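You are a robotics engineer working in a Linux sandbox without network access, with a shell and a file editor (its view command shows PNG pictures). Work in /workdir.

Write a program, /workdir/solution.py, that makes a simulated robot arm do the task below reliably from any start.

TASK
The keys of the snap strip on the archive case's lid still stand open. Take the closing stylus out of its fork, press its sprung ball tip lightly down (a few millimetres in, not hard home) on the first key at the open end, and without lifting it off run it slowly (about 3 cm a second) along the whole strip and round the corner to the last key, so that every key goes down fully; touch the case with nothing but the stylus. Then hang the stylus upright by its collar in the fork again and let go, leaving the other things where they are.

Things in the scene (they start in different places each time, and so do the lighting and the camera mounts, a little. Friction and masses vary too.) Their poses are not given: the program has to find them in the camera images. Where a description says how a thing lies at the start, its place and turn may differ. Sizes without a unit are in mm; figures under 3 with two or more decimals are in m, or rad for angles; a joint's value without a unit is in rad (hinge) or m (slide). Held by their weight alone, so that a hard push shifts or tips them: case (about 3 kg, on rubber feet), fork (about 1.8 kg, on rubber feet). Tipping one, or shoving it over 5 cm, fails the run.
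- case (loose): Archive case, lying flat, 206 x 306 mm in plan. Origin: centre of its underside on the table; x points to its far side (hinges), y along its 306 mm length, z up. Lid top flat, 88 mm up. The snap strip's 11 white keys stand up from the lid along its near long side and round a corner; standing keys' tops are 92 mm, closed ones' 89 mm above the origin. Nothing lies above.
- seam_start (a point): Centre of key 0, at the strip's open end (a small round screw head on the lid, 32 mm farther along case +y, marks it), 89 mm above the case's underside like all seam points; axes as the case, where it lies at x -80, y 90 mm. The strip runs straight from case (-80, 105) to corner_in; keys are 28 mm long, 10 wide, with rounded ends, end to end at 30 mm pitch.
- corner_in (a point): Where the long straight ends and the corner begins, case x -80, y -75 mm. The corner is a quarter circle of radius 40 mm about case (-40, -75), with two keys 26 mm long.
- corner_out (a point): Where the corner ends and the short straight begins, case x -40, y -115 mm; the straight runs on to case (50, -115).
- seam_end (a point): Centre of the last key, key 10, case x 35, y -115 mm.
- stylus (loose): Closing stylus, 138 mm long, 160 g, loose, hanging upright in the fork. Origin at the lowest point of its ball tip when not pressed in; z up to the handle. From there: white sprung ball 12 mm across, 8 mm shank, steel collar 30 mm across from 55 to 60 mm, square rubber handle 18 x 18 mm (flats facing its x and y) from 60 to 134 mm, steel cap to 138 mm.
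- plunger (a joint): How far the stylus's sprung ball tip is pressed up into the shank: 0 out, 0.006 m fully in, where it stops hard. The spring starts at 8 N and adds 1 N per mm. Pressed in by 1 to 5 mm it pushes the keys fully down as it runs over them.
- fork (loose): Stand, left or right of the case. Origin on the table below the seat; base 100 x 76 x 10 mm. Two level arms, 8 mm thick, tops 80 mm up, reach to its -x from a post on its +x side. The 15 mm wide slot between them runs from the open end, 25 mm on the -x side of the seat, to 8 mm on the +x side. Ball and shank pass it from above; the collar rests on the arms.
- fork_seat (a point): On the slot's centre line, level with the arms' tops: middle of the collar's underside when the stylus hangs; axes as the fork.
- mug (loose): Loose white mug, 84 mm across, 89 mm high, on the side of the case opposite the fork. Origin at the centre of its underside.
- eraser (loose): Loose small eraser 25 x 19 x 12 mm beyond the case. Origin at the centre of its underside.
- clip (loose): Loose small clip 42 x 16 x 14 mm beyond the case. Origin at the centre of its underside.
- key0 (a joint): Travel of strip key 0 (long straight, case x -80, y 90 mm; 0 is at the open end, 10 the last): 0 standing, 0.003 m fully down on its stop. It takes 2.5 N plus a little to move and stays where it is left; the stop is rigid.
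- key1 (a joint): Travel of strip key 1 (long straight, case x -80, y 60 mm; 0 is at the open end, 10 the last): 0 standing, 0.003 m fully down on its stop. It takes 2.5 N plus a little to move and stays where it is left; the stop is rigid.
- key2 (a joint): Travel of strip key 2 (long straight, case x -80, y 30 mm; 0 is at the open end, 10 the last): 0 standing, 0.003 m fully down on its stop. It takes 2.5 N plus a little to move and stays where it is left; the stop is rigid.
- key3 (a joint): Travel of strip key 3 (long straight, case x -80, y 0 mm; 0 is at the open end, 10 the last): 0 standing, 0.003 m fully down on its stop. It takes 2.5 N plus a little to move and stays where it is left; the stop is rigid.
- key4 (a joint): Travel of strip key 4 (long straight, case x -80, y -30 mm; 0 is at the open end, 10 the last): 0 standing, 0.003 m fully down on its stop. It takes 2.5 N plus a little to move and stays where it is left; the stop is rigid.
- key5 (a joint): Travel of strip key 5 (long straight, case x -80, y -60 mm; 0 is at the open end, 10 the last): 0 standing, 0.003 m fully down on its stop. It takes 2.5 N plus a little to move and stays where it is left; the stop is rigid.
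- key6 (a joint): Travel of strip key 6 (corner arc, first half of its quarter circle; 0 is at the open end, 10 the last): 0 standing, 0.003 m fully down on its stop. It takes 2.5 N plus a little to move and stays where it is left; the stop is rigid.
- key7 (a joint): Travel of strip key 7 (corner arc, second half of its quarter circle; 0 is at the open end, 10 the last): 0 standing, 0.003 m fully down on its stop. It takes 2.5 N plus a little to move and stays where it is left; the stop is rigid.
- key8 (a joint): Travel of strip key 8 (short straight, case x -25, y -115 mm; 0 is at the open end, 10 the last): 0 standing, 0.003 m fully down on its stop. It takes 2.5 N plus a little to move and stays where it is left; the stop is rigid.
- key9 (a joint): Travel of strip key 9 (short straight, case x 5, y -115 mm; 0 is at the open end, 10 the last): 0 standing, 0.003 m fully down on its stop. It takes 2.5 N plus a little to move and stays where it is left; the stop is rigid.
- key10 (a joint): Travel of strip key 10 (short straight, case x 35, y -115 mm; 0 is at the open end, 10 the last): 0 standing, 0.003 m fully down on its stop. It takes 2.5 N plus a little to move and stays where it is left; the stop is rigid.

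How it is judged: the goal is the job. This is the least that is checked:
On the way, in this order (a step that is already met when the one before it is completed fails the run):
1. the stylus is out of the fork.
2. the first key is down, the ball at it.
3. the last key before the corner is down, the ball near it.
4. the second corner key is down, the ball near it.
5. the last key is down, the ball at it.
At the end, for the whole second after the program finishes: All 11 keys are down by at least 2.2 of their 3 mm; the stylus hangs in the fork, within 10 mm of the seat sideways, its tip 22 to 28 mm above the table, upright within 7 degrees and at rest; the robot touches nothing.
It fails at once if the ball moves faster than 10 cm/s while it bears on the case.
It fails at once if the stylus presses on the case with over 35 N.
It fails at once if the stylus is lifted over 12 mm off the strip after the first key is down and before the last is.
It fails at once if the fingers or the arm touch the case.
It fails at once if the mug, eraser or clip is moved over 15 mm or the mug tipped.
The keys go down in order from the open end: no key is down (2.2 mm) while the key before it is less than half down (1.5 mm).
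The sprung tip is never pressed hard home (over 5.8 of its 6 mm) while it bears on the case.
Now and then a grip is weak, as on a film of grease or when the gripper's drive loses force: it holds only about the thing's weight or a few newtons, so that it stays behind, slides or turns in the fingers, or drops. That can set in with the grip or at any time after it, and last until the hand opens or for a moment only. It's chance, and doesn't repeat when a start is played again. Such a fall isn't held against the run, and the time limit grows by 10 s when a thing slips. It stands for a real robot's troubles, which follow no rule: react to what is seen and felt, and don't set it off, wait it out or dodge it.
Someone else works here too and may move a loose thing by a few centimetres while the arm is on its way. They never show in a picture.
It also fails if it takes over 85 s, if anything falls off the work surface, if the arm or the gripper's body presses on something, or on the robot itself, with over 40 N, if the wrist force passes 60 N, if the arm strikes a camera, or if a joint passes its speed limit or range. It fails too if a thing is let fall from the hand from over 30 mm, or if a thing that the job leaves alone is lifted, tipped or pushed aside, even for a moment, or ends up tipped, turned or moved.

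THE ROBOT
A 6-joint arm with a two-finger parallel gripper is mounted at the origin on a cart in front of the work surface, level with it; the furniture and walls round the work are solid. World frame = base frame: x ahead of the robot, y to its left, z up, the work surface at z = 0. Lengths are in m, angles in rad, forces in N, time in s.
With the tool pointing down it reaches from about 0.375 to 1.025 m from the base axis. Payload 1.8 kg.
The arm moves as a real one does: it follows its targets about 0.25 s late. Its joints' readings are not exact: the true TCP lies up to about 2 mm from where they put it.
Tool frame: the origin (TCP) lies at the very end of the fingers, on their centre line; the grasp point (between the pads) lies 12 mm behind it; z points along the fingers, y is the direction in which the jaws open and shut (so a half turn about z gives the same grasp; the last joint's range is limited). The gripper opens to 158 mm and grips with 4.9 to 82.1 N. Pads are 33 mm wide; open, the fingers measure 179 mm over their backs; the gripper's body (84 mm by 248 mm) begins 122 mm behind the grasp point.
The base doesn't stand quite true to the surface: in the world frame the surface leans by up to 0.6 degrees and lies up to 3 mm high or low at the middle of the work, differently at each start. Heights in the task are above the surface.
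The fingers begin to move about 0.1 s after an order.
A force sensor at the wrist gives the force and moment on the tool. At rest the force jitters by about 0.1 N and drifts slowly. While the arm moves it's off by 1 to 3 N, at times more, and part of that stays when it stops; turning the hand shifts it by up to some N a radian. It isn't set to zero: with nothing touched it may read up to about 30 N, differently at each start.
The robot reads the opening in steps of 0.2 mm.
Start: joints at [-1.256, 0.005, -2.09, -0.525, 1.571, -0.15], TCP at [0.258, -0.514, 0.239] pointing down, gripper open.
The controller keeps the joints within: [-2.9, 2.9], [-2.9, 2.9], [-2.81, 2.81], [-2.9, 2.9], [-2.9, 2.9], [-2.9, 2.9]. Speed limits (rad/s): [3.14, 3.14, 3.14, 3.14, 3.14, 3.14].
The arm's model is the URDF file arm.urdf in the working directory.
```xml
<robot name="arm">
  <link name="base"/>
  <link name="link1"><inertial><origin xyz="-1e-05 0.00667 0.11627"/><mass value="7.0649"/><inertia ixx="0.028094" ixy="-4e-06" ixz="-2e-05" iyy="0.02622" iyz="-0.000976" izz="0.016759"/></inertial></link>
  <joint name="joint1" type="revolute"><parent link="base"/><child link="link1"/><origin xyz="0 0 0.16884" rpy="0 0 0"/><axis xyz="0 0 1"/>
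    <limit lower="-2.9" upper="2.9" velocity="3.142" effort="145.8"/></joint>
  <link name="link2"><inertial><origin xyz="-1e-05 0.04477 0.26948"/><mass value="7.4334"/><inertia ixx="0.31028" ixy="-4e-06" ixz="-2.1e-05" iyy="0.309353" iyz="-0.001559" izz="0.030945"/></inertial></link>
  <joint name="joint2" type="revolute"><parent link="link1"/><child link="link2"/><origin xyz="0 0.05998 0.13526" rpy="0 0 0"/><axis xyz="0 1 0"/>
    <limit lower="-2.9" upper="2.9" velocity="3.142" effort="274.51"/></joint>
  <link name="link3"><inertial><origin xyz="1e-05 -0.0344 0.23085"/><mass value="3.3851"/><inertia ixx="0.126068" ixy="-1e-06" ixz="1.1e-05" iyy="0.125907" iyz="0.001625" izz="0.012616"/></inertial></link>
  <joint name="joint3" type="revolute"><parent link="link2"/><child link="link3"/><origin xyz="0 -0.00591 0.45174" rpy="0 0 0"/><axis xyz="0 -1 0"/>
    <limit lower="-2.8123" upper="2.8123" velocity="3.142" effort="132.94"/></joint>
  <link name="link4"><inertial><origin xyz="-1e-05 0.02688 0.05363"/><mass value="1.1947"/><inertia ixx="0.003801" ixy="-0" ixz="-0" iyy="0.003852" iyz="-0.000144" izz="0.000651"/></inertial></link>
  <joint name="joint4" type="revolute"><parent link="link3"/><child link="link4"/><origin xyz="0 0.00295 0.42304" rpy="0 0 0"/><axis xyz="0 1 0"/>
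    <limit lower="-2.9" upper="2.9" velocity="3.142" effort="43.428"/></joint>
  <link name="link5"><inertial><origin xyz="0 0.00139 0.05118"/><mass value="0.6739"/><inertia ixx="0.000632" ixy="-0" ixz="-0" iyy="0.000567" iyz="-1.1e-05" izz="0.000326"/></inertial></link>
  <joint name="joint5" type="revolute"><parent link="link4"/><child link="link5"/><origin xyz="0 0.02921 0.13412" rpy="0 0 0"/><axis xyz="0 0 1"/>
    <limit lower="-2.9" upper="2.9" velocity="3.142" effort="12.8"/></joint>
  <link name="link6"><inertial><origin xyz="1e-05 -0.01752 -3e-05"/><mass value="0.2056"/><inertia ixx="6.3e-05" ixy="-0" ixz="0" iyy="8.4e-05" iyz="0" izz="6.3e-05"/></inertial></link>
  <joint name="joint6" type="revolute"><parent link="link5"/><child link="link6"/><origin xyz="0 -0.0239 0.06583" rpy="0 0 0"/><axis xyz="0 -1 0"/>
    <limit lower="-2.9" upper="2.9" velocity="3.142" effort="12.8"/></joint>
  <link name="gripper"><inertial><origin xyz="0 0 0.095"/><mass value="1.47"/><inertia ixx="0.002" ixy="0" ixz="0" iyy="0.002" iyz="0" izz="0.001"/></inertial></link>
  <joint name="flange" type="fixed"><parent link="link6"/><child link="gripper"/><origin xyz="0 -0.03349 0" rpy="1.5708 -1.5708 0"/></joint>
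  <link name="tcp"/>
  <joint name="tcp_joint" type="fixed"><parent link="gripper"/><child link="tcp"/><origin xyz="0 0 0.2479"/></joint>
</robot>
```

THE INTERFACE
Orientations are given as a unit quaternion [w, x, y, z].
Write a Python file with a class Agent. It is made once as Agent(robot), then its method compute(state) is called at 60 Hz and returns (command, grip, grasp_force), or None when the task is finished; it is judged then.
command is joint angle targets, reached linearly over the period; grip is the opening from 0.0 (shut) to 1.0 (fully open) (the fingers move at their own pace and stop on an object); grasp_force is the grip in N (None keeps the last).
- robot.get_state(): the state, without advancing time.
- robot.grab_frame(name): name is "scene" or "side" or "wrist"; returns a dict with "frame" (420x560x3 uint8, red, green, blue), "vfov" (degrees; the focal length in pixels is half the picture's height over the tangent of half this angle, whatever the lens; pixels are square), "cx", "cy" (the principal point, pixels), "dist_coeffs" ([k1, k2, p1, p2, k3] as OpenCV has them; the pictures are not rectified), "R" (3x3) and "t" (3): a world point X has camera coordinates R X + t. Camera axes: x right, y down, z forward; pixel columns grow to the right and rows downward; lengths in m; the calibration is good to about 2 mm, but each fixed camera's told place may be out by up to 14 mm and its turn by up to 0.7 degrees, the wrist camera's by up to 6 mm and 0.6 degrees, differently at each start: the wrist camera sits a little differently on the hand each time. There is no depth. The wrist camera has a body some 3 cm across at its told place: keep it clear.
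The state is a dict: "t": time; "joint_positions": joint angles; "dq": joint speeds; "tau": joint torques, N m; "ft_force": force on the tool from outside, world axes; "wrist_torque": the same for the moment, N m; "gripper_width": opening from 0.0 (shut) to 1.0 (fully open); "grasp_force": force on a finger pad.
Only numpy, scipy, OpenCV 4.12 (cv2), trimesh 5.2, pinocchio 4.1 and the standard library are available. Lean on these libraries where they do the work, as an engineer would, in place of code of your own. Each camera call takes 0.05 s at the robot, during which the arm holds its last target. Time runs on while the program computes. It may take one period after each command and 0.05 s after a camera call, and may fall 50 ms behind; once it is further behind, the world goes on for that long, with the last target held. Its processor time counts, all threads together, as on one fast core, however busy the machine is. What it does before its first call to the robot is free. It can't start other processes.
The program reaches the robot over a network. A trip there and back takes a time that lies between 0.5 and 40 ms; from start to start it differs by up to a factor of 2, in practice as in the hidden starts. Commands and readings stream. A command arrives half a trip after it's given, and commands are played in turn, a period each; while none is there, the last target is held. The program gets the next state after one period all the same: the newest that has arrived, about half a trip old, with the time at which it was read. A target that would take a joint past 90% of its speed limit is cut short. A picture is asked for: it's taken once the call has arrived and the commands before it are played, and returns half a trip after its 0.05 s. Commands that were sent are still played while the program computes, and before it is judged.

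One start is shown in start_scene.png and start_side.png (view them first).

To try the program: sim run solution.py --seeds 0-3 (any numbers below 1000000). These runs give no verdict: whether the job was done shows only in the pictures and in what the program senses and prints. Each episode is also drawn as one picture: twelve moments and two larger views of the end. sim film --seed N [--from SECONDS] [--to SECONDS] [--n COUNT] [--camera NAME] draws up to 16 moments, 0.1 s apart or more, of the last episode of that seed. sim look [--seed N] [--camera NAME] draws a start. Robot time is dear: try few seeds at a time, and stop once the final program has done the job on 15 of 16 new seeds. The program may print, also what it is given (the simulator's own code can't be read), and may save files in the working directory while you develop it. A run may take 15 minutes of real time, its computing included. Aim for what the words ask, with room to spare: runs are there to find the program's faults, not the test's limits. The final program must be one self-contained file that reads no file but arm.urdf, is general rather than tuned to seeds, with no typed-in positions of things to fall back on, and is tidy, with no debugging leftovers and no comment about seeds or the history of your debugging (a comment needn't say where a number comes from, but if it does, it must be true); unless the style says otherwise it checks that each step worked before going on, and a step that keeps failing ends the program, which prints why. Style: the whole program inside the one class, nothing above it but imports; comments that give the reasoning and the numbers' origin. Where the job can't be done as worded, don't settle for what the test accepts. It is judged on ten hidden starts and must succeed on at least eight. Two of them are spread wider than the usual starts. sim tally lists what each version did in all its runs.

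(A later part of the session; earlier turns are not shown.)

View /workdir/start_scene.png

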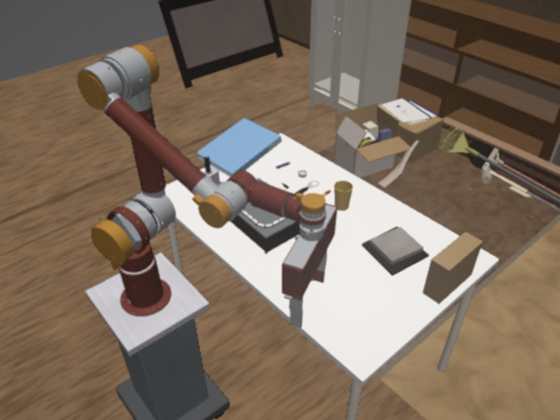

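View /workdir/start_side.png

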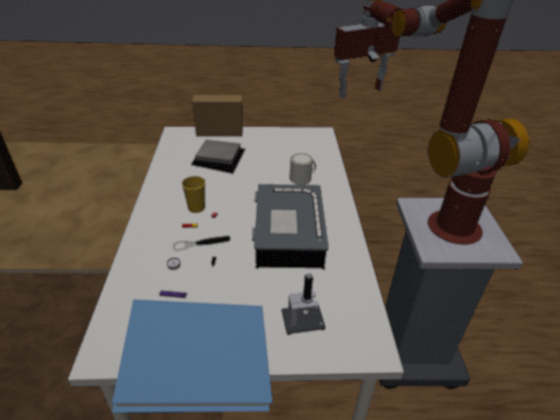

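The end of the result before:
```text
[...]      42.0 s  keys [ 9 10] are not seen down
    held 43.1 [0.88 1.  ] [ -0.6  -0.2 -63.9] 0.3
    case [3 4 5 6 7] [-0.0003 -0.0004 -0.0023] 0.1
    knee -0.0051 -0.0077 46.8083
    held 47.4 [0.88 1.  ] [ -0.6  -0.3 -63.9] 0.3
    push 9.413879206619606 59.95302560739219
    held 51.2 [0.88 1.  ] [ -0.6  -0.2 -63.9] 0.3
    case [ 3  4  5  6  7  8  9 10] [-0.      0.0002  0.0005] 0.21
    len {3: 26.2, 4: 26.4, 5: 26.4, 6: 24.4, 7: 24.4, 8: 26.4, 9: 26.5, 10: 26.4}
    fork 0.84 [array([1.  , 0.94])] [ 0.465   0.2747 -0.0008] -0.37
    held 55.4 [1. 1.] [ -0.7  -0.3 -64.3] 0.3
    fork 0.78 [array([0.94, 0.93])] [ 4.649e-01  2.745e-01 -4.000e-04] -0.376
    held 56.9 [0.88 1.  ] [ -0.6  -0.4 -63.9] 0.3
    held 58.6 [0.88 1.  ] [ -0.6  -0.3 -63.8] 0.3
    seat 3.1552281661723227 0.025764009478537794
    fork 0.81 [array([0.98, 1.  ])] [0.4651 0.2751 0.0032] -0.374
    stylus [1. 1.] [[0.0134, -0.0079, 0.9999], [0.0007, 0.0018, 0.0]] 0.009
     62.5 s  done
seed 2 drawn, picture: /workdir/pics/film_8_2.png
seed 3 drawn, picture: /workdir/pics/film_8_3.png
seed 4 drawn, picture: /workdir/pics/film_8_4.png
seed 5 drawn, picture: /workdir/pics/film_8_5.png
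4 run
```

```bash
cd /workdir; python3 - <<'E'
from lib import *
ims=[]
for n,ts in ((5,(13.5,24)),(3,(14,28))):
    R=[r for r in load(n)['raw'] if ts[0]<r[1]<ts[1]];print([round(r[1],1) for r in R])
    for _,t,f in (R[:6] if n==5 else R[:3]+R[-3:]):
        im=cv2.resize(f['frame'][120:360,170:410,::-1],(480,480),interpolation=cv2.INTER_CUBIC);cv2.putText(im,'%d %.1f'%(n,t),(5,470),0,.7,(0,255,0));ims.append(im)
grid(ims,4)
E
cat > pl3.py <<'E'
from lib import *
import sys,pinocchio as pin
from scipy.signal import find_peaks
rows=[];T=np.arange(0,17,1/60)
for n in map(int,sys.argv[1:]):
    D=load(n);L=D['log'];t=np.array([l['t'] for l in L]);F=np.array([l['ft_force'] for l in L])
    VV=[v for v in D['views'] if v['held'] is not None]
    if not VV: continue
    f0=np.median(F[(t>VV[0]['t'])&(t<VV[0]['t']+4),2]);k=np.nonzero((np.convolve(F[:,2]-f0,np.ones(20)/20,'same')>6)&(t>VV[0]['t']))[0]
    if not len(k): continue
    t0=t[k[0]]-1.5;m=(t>t0)&(t<t0+17);L=[l for l,x in zip(L,m) if x];t=t[m];F=F[m]-F[m][:10].mean(0)
    a,_=at([v for v in VV if v['t']>t0][0]);S=np.arange(-.02,.33,.0002);P=np.array([a.strip(s) for s in S]);A=[];W=[]
    for l in L:
        v=([v for v in VV if v['t']<l['t']] or VV)[-1];v2=([v for v in VV if v['t']>l['t']] or VV[-1:])[0]
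        p=(np.linalg.inv(v2['case'])@l['hand']@v2['held'])[:3,3];i=np.linalg.norm(P[:,:2,3]-p[:2],axis=1).argmin();e=np.linalg.inv(P[i])@np.r_[p,1];A.append((S[i]*1e3,e[0]*1e3,e[2]*1e3))
        J=pin.computeFrameJacobian(a.model,a.data,l['joint_positions'],a.tcp,pin.LOCAL_WORLD_ALIGNED);u=J@l['dq'];W.append(np.linalg.norm(u[:3]+np.cross(u[3:],l['hand'][:3,:3]@a.held[:3,3]))*1e3)
    A=np.array(A);c=F[:,2]>2;W=np.array(W)*c;d=(F[:,2]>7.5)&(A[:,0]>3);sm=np.convolve(F[:,2],np.ones(15)/15,'same');dd=d&(A[:,0]<300);tt=t[dd]
    print(n,'t0 %.1f'%t0,'lat %.1f %.1f'%(A[d,1].min(),A[d,1].max()),'Fz %.1f %.1f'%(sm[dd].min(),sm[dd].max()),'v %.1f'%(297/(tt[-1]-tt[0])),'drag %.1f'%np.median(np.linalg.norm(F[dd,:2],axis=1)),'peaks',W[find_peaks(W,height=58,distance=8)[0]].round().astype(int).tolist())
    I=lambda y:np.interp(T,t-t0,y)
    rows+=[('run %d: Fz(r) lat(g) -h(b)'%n,np.c_[I(F[:,2]),I(A[:,1]*c),I(-A[:,2].clip(None,0))]),('speed',I(W))]
plot(T,rows[:8],H=210,W=1800)
E
python3 pl3.py 2 3 4 5
```

View /workdir/m.png

View /workdir/p.png

```text
[14.5, 15.8, 16.8, 17.4, 18.2, 22.1, 23.3]
[14.5, 15.9, 17.6, 19.0, 20.4, 22.1, 23.6, 24.9, 26.5, 27.1, 27.9]
2 t0 22.0 lat -0.9 1.2 Fz 8.7 12.0 v 25.6 drag 3.5 peaks [63, 91, 71, 78, 67, 99, 74, 96, 66, 85, 72, 59, 61, 66, 67, 71]
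3 t0 34.4 lat -1.6 1.7 Fz 9.1 13.4 v 25.6 drag 3.9 peaks [67, 86, 79, 107, 64, 102, 67, 112, 71, 113, 90, 77, 75, 66, 66, 63, 75]
4 t0 24.8 lat -1.4 1.7 Fz 9.4 11.9 v 25.6 drag 3.4 peaks [72, 88, 60, 78, 61, 80, 63, 88, 62, 79, 74, 60, 65, 70, 60]
5 t0 26.9 lat -2.8 4.4 Fz 9.2 11.6 v 25.8 drag 4.0 peaks [69, 89, 78, 86, 59, 79, 65, 95, 80, 99, 78, 73, 64, 61, 60, 67]
```

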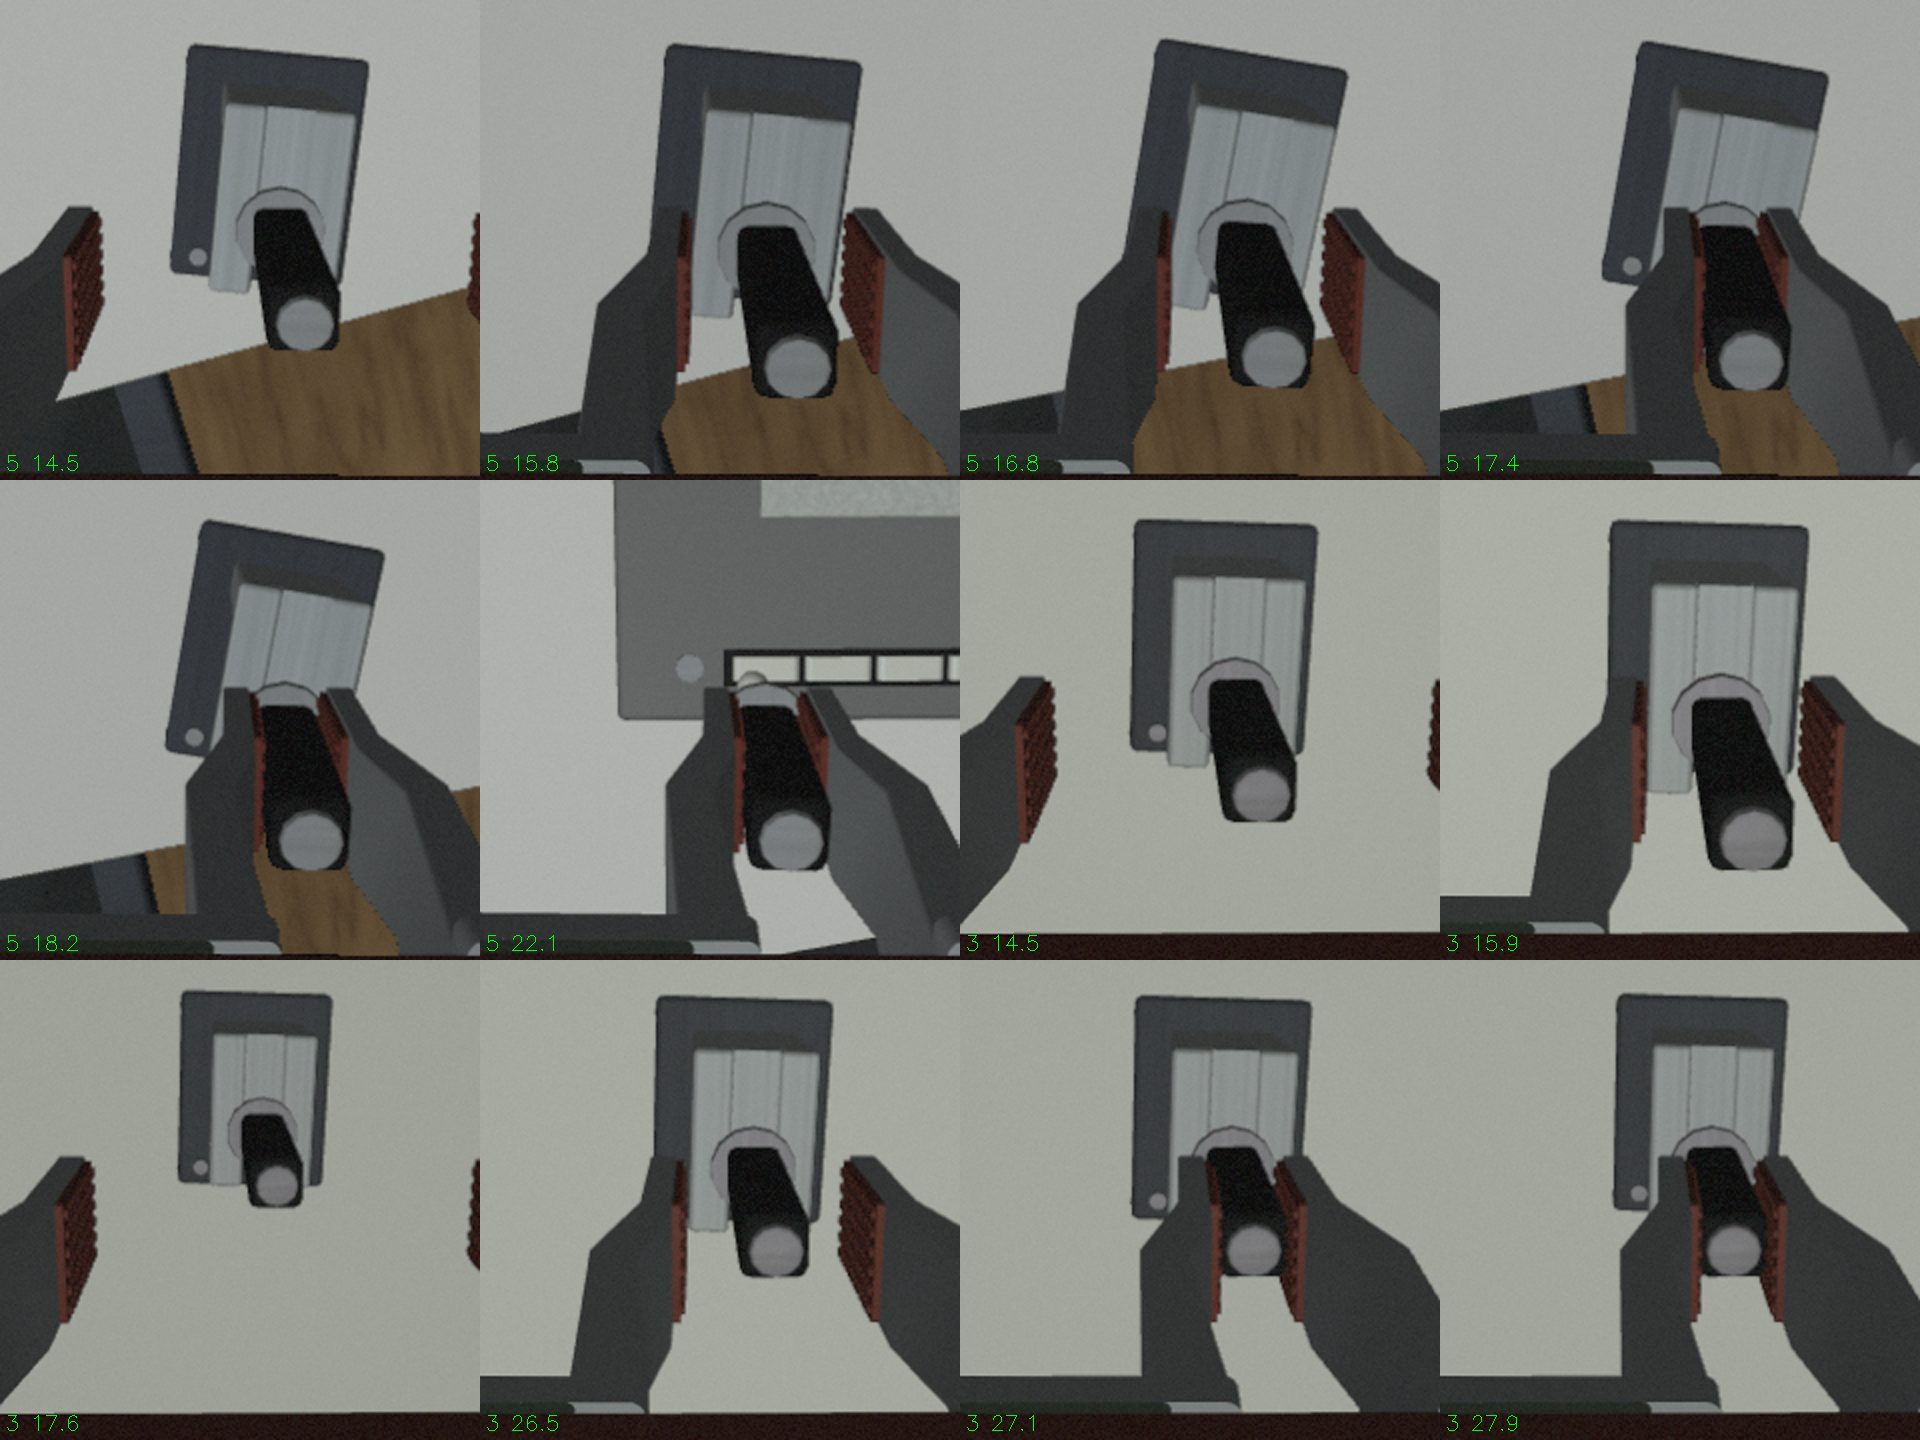

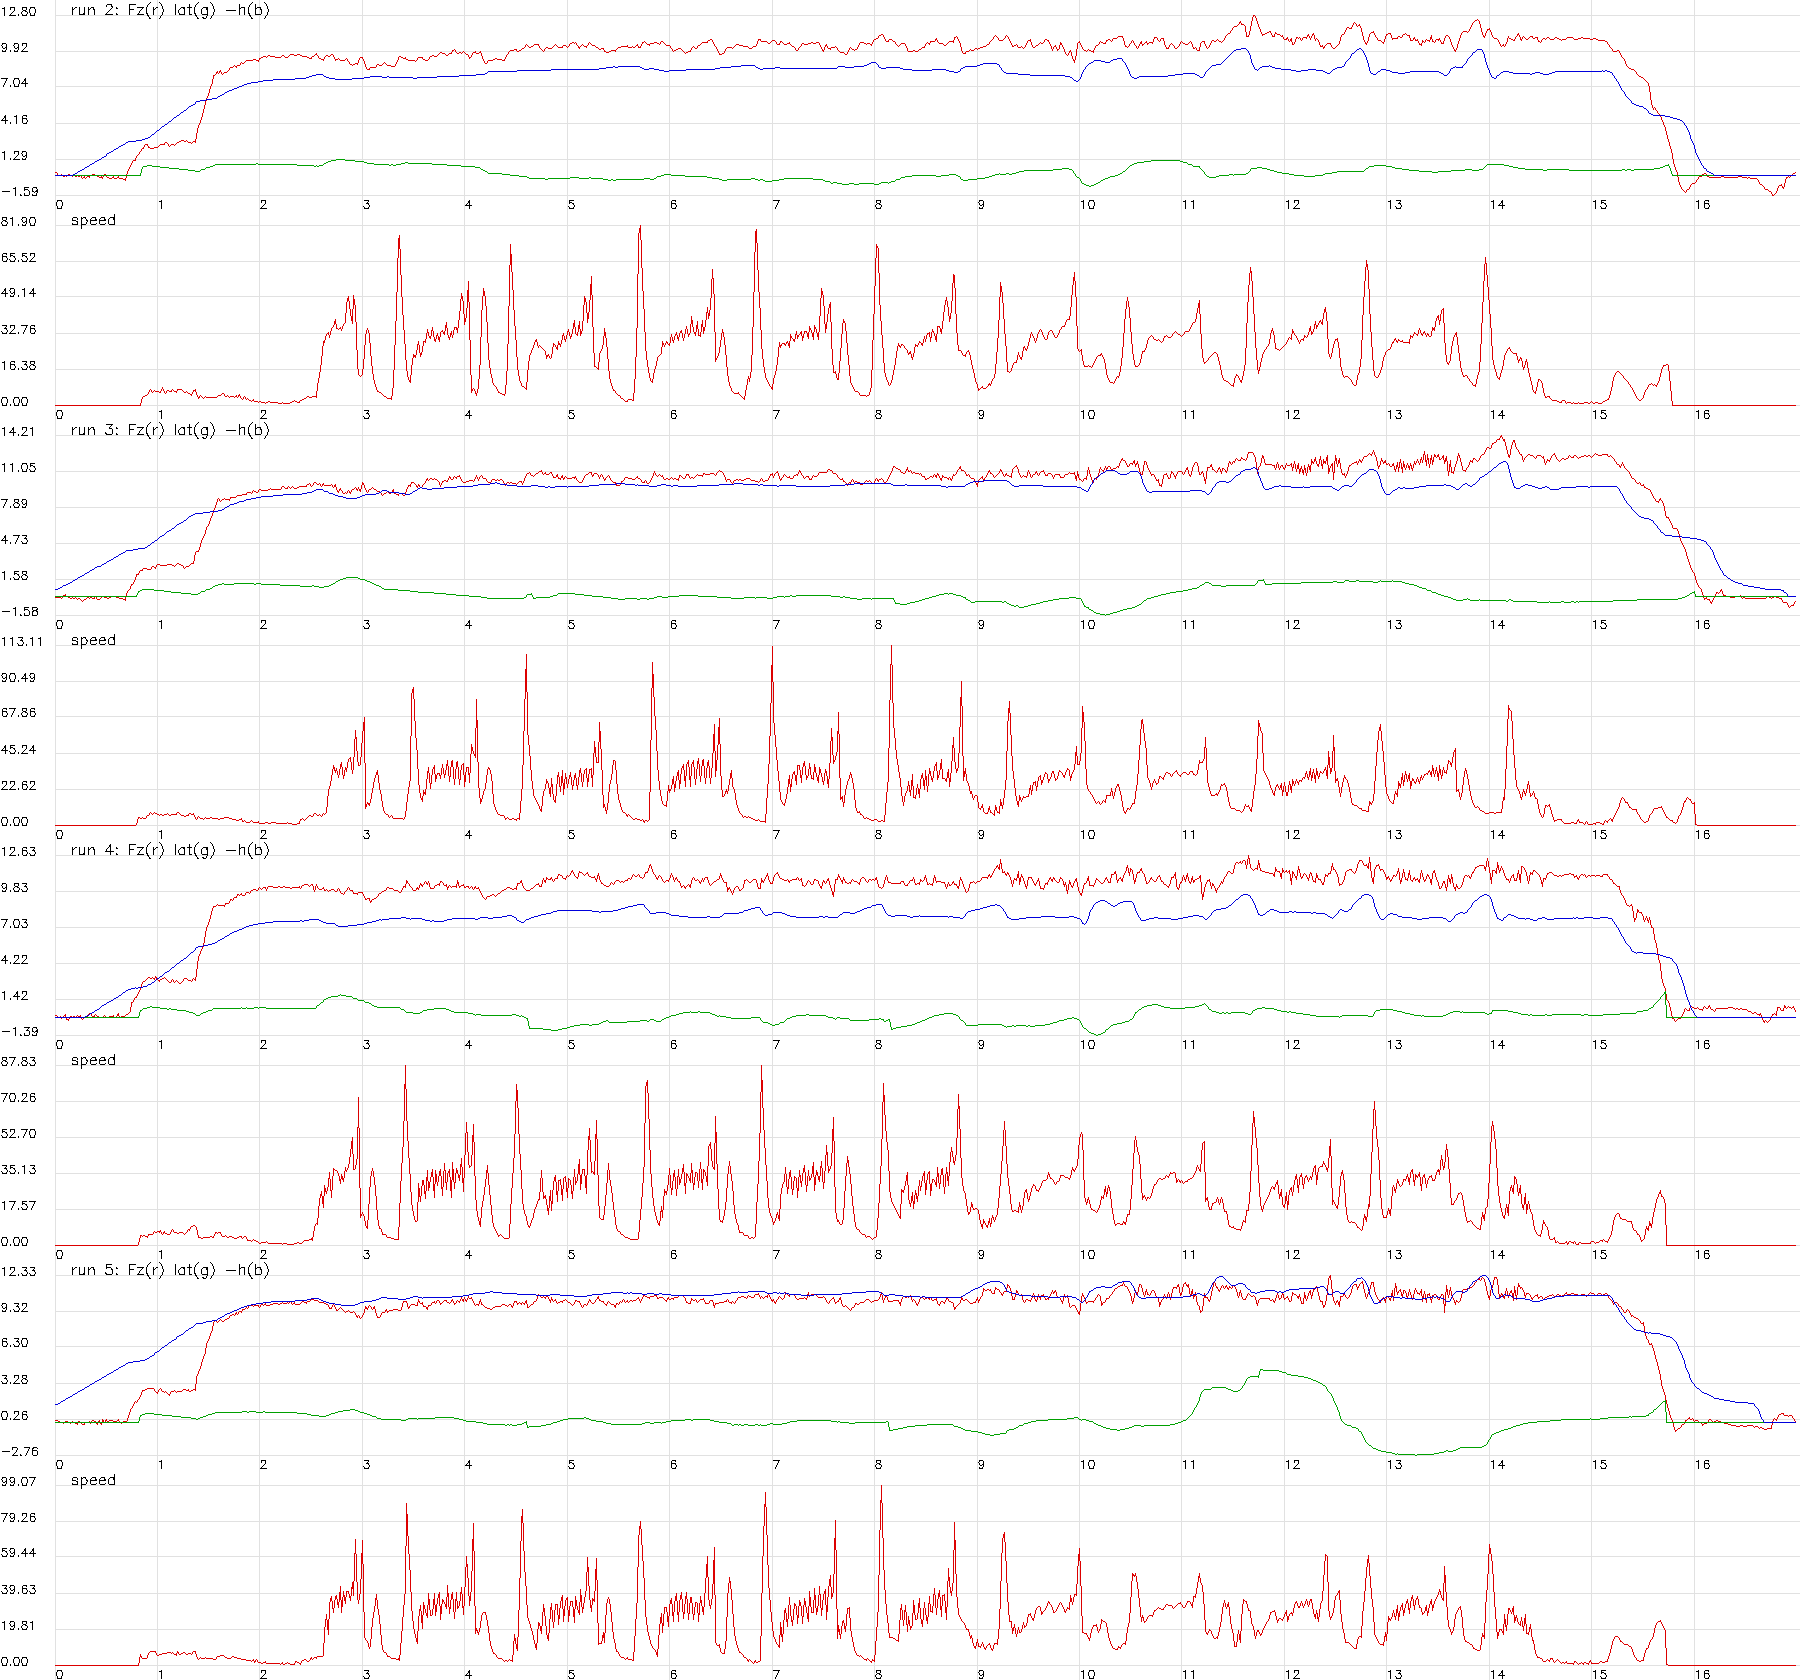

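```bash
cd /workdir; cat > t5.py <<'E'
from lib import *
import sys,pinocchio as pin
n,t0,t1=int(sys.argv[1]),float(sys.argv[2]),float(sys.argv[3])
D=load(n);L=D['log'];t=np.array([l['t'] for l in L]);F=np.array([l['ft_force'] for l in L])
a,_=at([v for v in D['views'] if v['t']>t0][0]);z=F[(t>float(sys.argv[4]))][:10].mean(0);pp=None
for l in L:
    if t0<l['t']<t1:
        T=np.linalg.inv(a.case@a.strip(0));p=(T@l['hand']@a.held)[:3,3]*1e3;e=(T@a.fk(l['expected'])@a.held)[:3,3]*1e3
        J=pin.computeFrameJacobian(a.model,a.data,l['joint_positions'],a.tcp,pin.LOCAL_WORLD_ALIGNED);J=J[:3]-pin.skew(l['hand'][:3,:3]@a.held[:3,3])@J[3:];V=T[:3,:3]@(J*l['dq'])*1e3
        f=T[:3,:3]@(l['ft_force']-z)
        print('%.3f s %.2f exp %.2f h %.2f  F %.1f %.1f  v %.0f (j1 %.0f j5 %.0f) fd %.0f tau5 %.2f'%(l['t'],-p[1],-e[1],p[2],f[1],f[2],-V[1].sum(),-V[1,0],-V[1,4],0 if pp is None else (pp[1]-p[1])*60,l['tau'][4]));pp=p
E
python3 t5.py 2 27.15 27.95 22
```

```text
27.167 s 68.74 exp 68.05 h -8.45  F 4.5 10.4  v 43 (j1 32 j5 11) fd 0 tau5 -1.20
27.183 s 69.67 exp 68.60 h -8.44  F 3.3 10.2  v 56 (j1 34 j5 22) fd 56 tau5 -1.20
27.200 s 70.35 exp 69.15 h -8.45  F 3.3 10.1  v 36 (j1 39 j5 -3) fd 40 tau5 -1.17
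27.217 s 70.91 exp 69.70 h -8.44  F 3.6 10.6  v 38 (j1 36 j5 3) fd 34 tau5 -1.12
27.233 s 71.59 exp 70.24 h -8.43  F 3.5 10.6  v 50 (j1 32 j5 18) fd 41 tau5 -1.15
27.250 s 72.70 exp 70.79 h -8.44  F 1.7 10.3  v 67 (j1 33 j5 34) fd 67 tau5 -1.13
27.267 s 73.19 exp 71.33 h -8.44  F 2.3 10.4  v 15 (j1 42 j5 -26) fd 29 tau5 -1.07
27.283 s 73.52 exp 71.87 h -8.45  F 2.3 10.2  v 20 (j1 34 j5 -13) fd 20 tau5 -1.13
27.300 s 73.82 exp 72.40 h -8.45  F 2.8 10.2  v 14 (j1 28 j5 -13) fd 18 tau5 -1.11
27.317 s 74.03 exp 72.92 h -8.48  F 3.7 10.1  v 18 (j1 24 j5 -6) fd 12 tau5 -1.07
27.333 s 74.42 exp 73.42 h -8.50  F 3.9 9.9  v 29 (j1 27 j5 2) fd 24 tau5 -1.04
27.350 s 74.82 exp 73.91 h -8.51  F 4.0 10.4  v 21 (j1 31 j5 -9) fd 24 tau5 -1.09
27.367 s 75.30 exp 74.39 h -8.54  F 4.2 9.8  v 35 (j1 31 j5 4) fd 29 tau5 -1.03
27.383 s 75.88 exp 74.84 h -8.56  F 3.7 9.9  v 35 (j1 30 j5 5) fd 35 tau5 -1.03
27.400 s 76.34 exp 75.28 h -8.59  F 3.4 9.7  v 23 (j1 29 j5 -6) fd 28 tau5 -1.01
27.417 s 76.62 exp 75.70 h -8.62  F 3.6 9.8  v 14 (j1 25 j5 -10) fd 17 tau5 -0.95
27.433 s 76.83 exp 76.09 h -8.62  F 4.0 9.8  v 11 (j1 22 j5 -10) fd 12 tau5 -0.95
27.450 s 76.99 exp 76.47 h -8.63  F 3.9 10.0  v 7 (j1 19 j5 -11) fd 10 tau5 -0.91
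27.467 s 77.11 exp 76.84 h -8.66  F 4.4 9.8  v 6 (j1 18 j5 -12) fd 7 tau5 -0.90
27.483 s 77.22 exp 77.18 h -8.62  F 4.6 9.9  v 6 (j1 18 j5 -12) fd 7 tau5 -0.86
27.500 s 77.30 exp 77.51 h -8.63  F 4.9 10.2  v 4 (j1 18 j5 -14) fd 5 tau5 -1.10
27.517 s 77.35 exp 77.83 h -8.66  F 5.0 10.2  v 4 (j1 18 j5 -13) fd 3 tau5 -1.17
27.533 s 77.41 exp 78.13 h -8.64  F 5.4 10.2  v 3 (j1 16 j5 -13) fd 3 tau5 -1.21
27.550 s 77.46 exp 78.42 h -8.66  F 5.6 10.3  v 3 (j1 15 j5 -12) fd 3 tau5 -1.30
27.567 s 77.52 exp 78.70 h -8.68  F 5.6 10.2  v 2 (j1 14 j5 -12) fd 3 tau5 -1.33
27.583 s 77.55 exp 78.97 h -8.68  F 6.0 10.3  v 1 (j1 13 j5 -12) fd 2 tau5 -1.47
27.600 s 77.60 exp 79.24 h -8.70  F 6.1 10.3  v 2 (j1 14 j5 -11) fd 3 tau5 -1.49
27.617 s 77.63 exp 79.50 h -8.68  F 6.1 10.0  v 2 (j1 13 j5 -11) fd 2 tau5 -1.58
27.633 s 77.67 exp 79.75 h -8.69  F 6.4 10.3  v 2 (j1 13 j5 -11) fd 2 tau5 -1.60
27.650 s 77.69 exp 80.00 h -8.70  F 6.6 10.3  v 2 (j1 13 j5 -11) fd 1 tau5 -1.68
27.667 s 77.71 exp 80.25 h -8.71  F 6.9 10.1  v 2 (j1 13 j5 -11) fd 2 tau5 -1.73
27.683 s 77.94 exp 80.50 h -8.73  F 7.1 10.4  v 28 (j1 11 j5 17) fd 14 tau5 -1.75
27.700 s 78.67 exp 80.75 h -8.67  F 6.8 10.4  v 55 (j1 14 j5 41) fd 43 tau5 -1.73
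27.717 s 79.98 exp 81.01 h -8.63  F 5.3 10.0  v 99 (j1 22 j5 77) fd 79 tau5 -1.70
27.733 s 81.33 exp 81.28 h -8.52  F 2.7 10.4  v 64 (j1 37 j5 27) fd 81 tau5 -1.75
27.750 s 82.24 exp 81.55 h -8.47  F 1.6 10.7  v 47 (j1 34 j5 12) fd 55 tau5 -1.83
27.767 s 82.90 exp 81.84 h -8.45  F 1.3 10.6  v 32 (j1 23 j5 9) fd 40 tau5 -1.73
27.783 s 83.35 exp 82.13 h -8.47  F 1.7 10.6  v 22 (j1 14 j5 8) fd 27 tau5 -1.62
27.800 s 83.65 exp 82.45 h -8.49  F 2.4 10.2  v 15 (j1 14 j5 2) fd 18 tau5 -1.71
27.817 s 83.87 exp 82.77 h -8.52  F 2.3 10.4  v 11 (j1 18 j5 -7) fd 13 tau5 -1.68
27.833 s 84.04 exp 83.12 h -8.51  F 2.6 10.5  v 10 (j1 23 j5 -12) fd 10 tau5 -1.71
27.850 s 84.21 exp 83.48 h -8.48  F 2.7 10.5  v 9 (j1 24 j5 -14) fd 10 tau5 -1.72
27.867 s 84.37 exp 83.87 h -8.46  F 3.7 10.6  v 21 (j1 20 j5 -0) fd 10 tau5 -1.77
27.883 s 84.70 exp 84.26 h -8.44  F 3.3 10.6  v 15 (j1 23 j5 -8) fd 20 tau5 -1.82
27.900 s 84.99 exp 84.68 h -8.40  F 4.2 10.4  v 27 (j1 23 j5 4) fd 17 tau5 -1.87
27.917 s 85.39 exp 85.12 h -8.37  F 3.5 10.5  v 18 (j1 27 j5 -9) fd 24 tau5 -1.88
27.933 s 85.83 exp 85.56 h -8.34  F 3.3 10.9  v 29 (j1 27 j5 2) fd 27 tau5 -1.92
```

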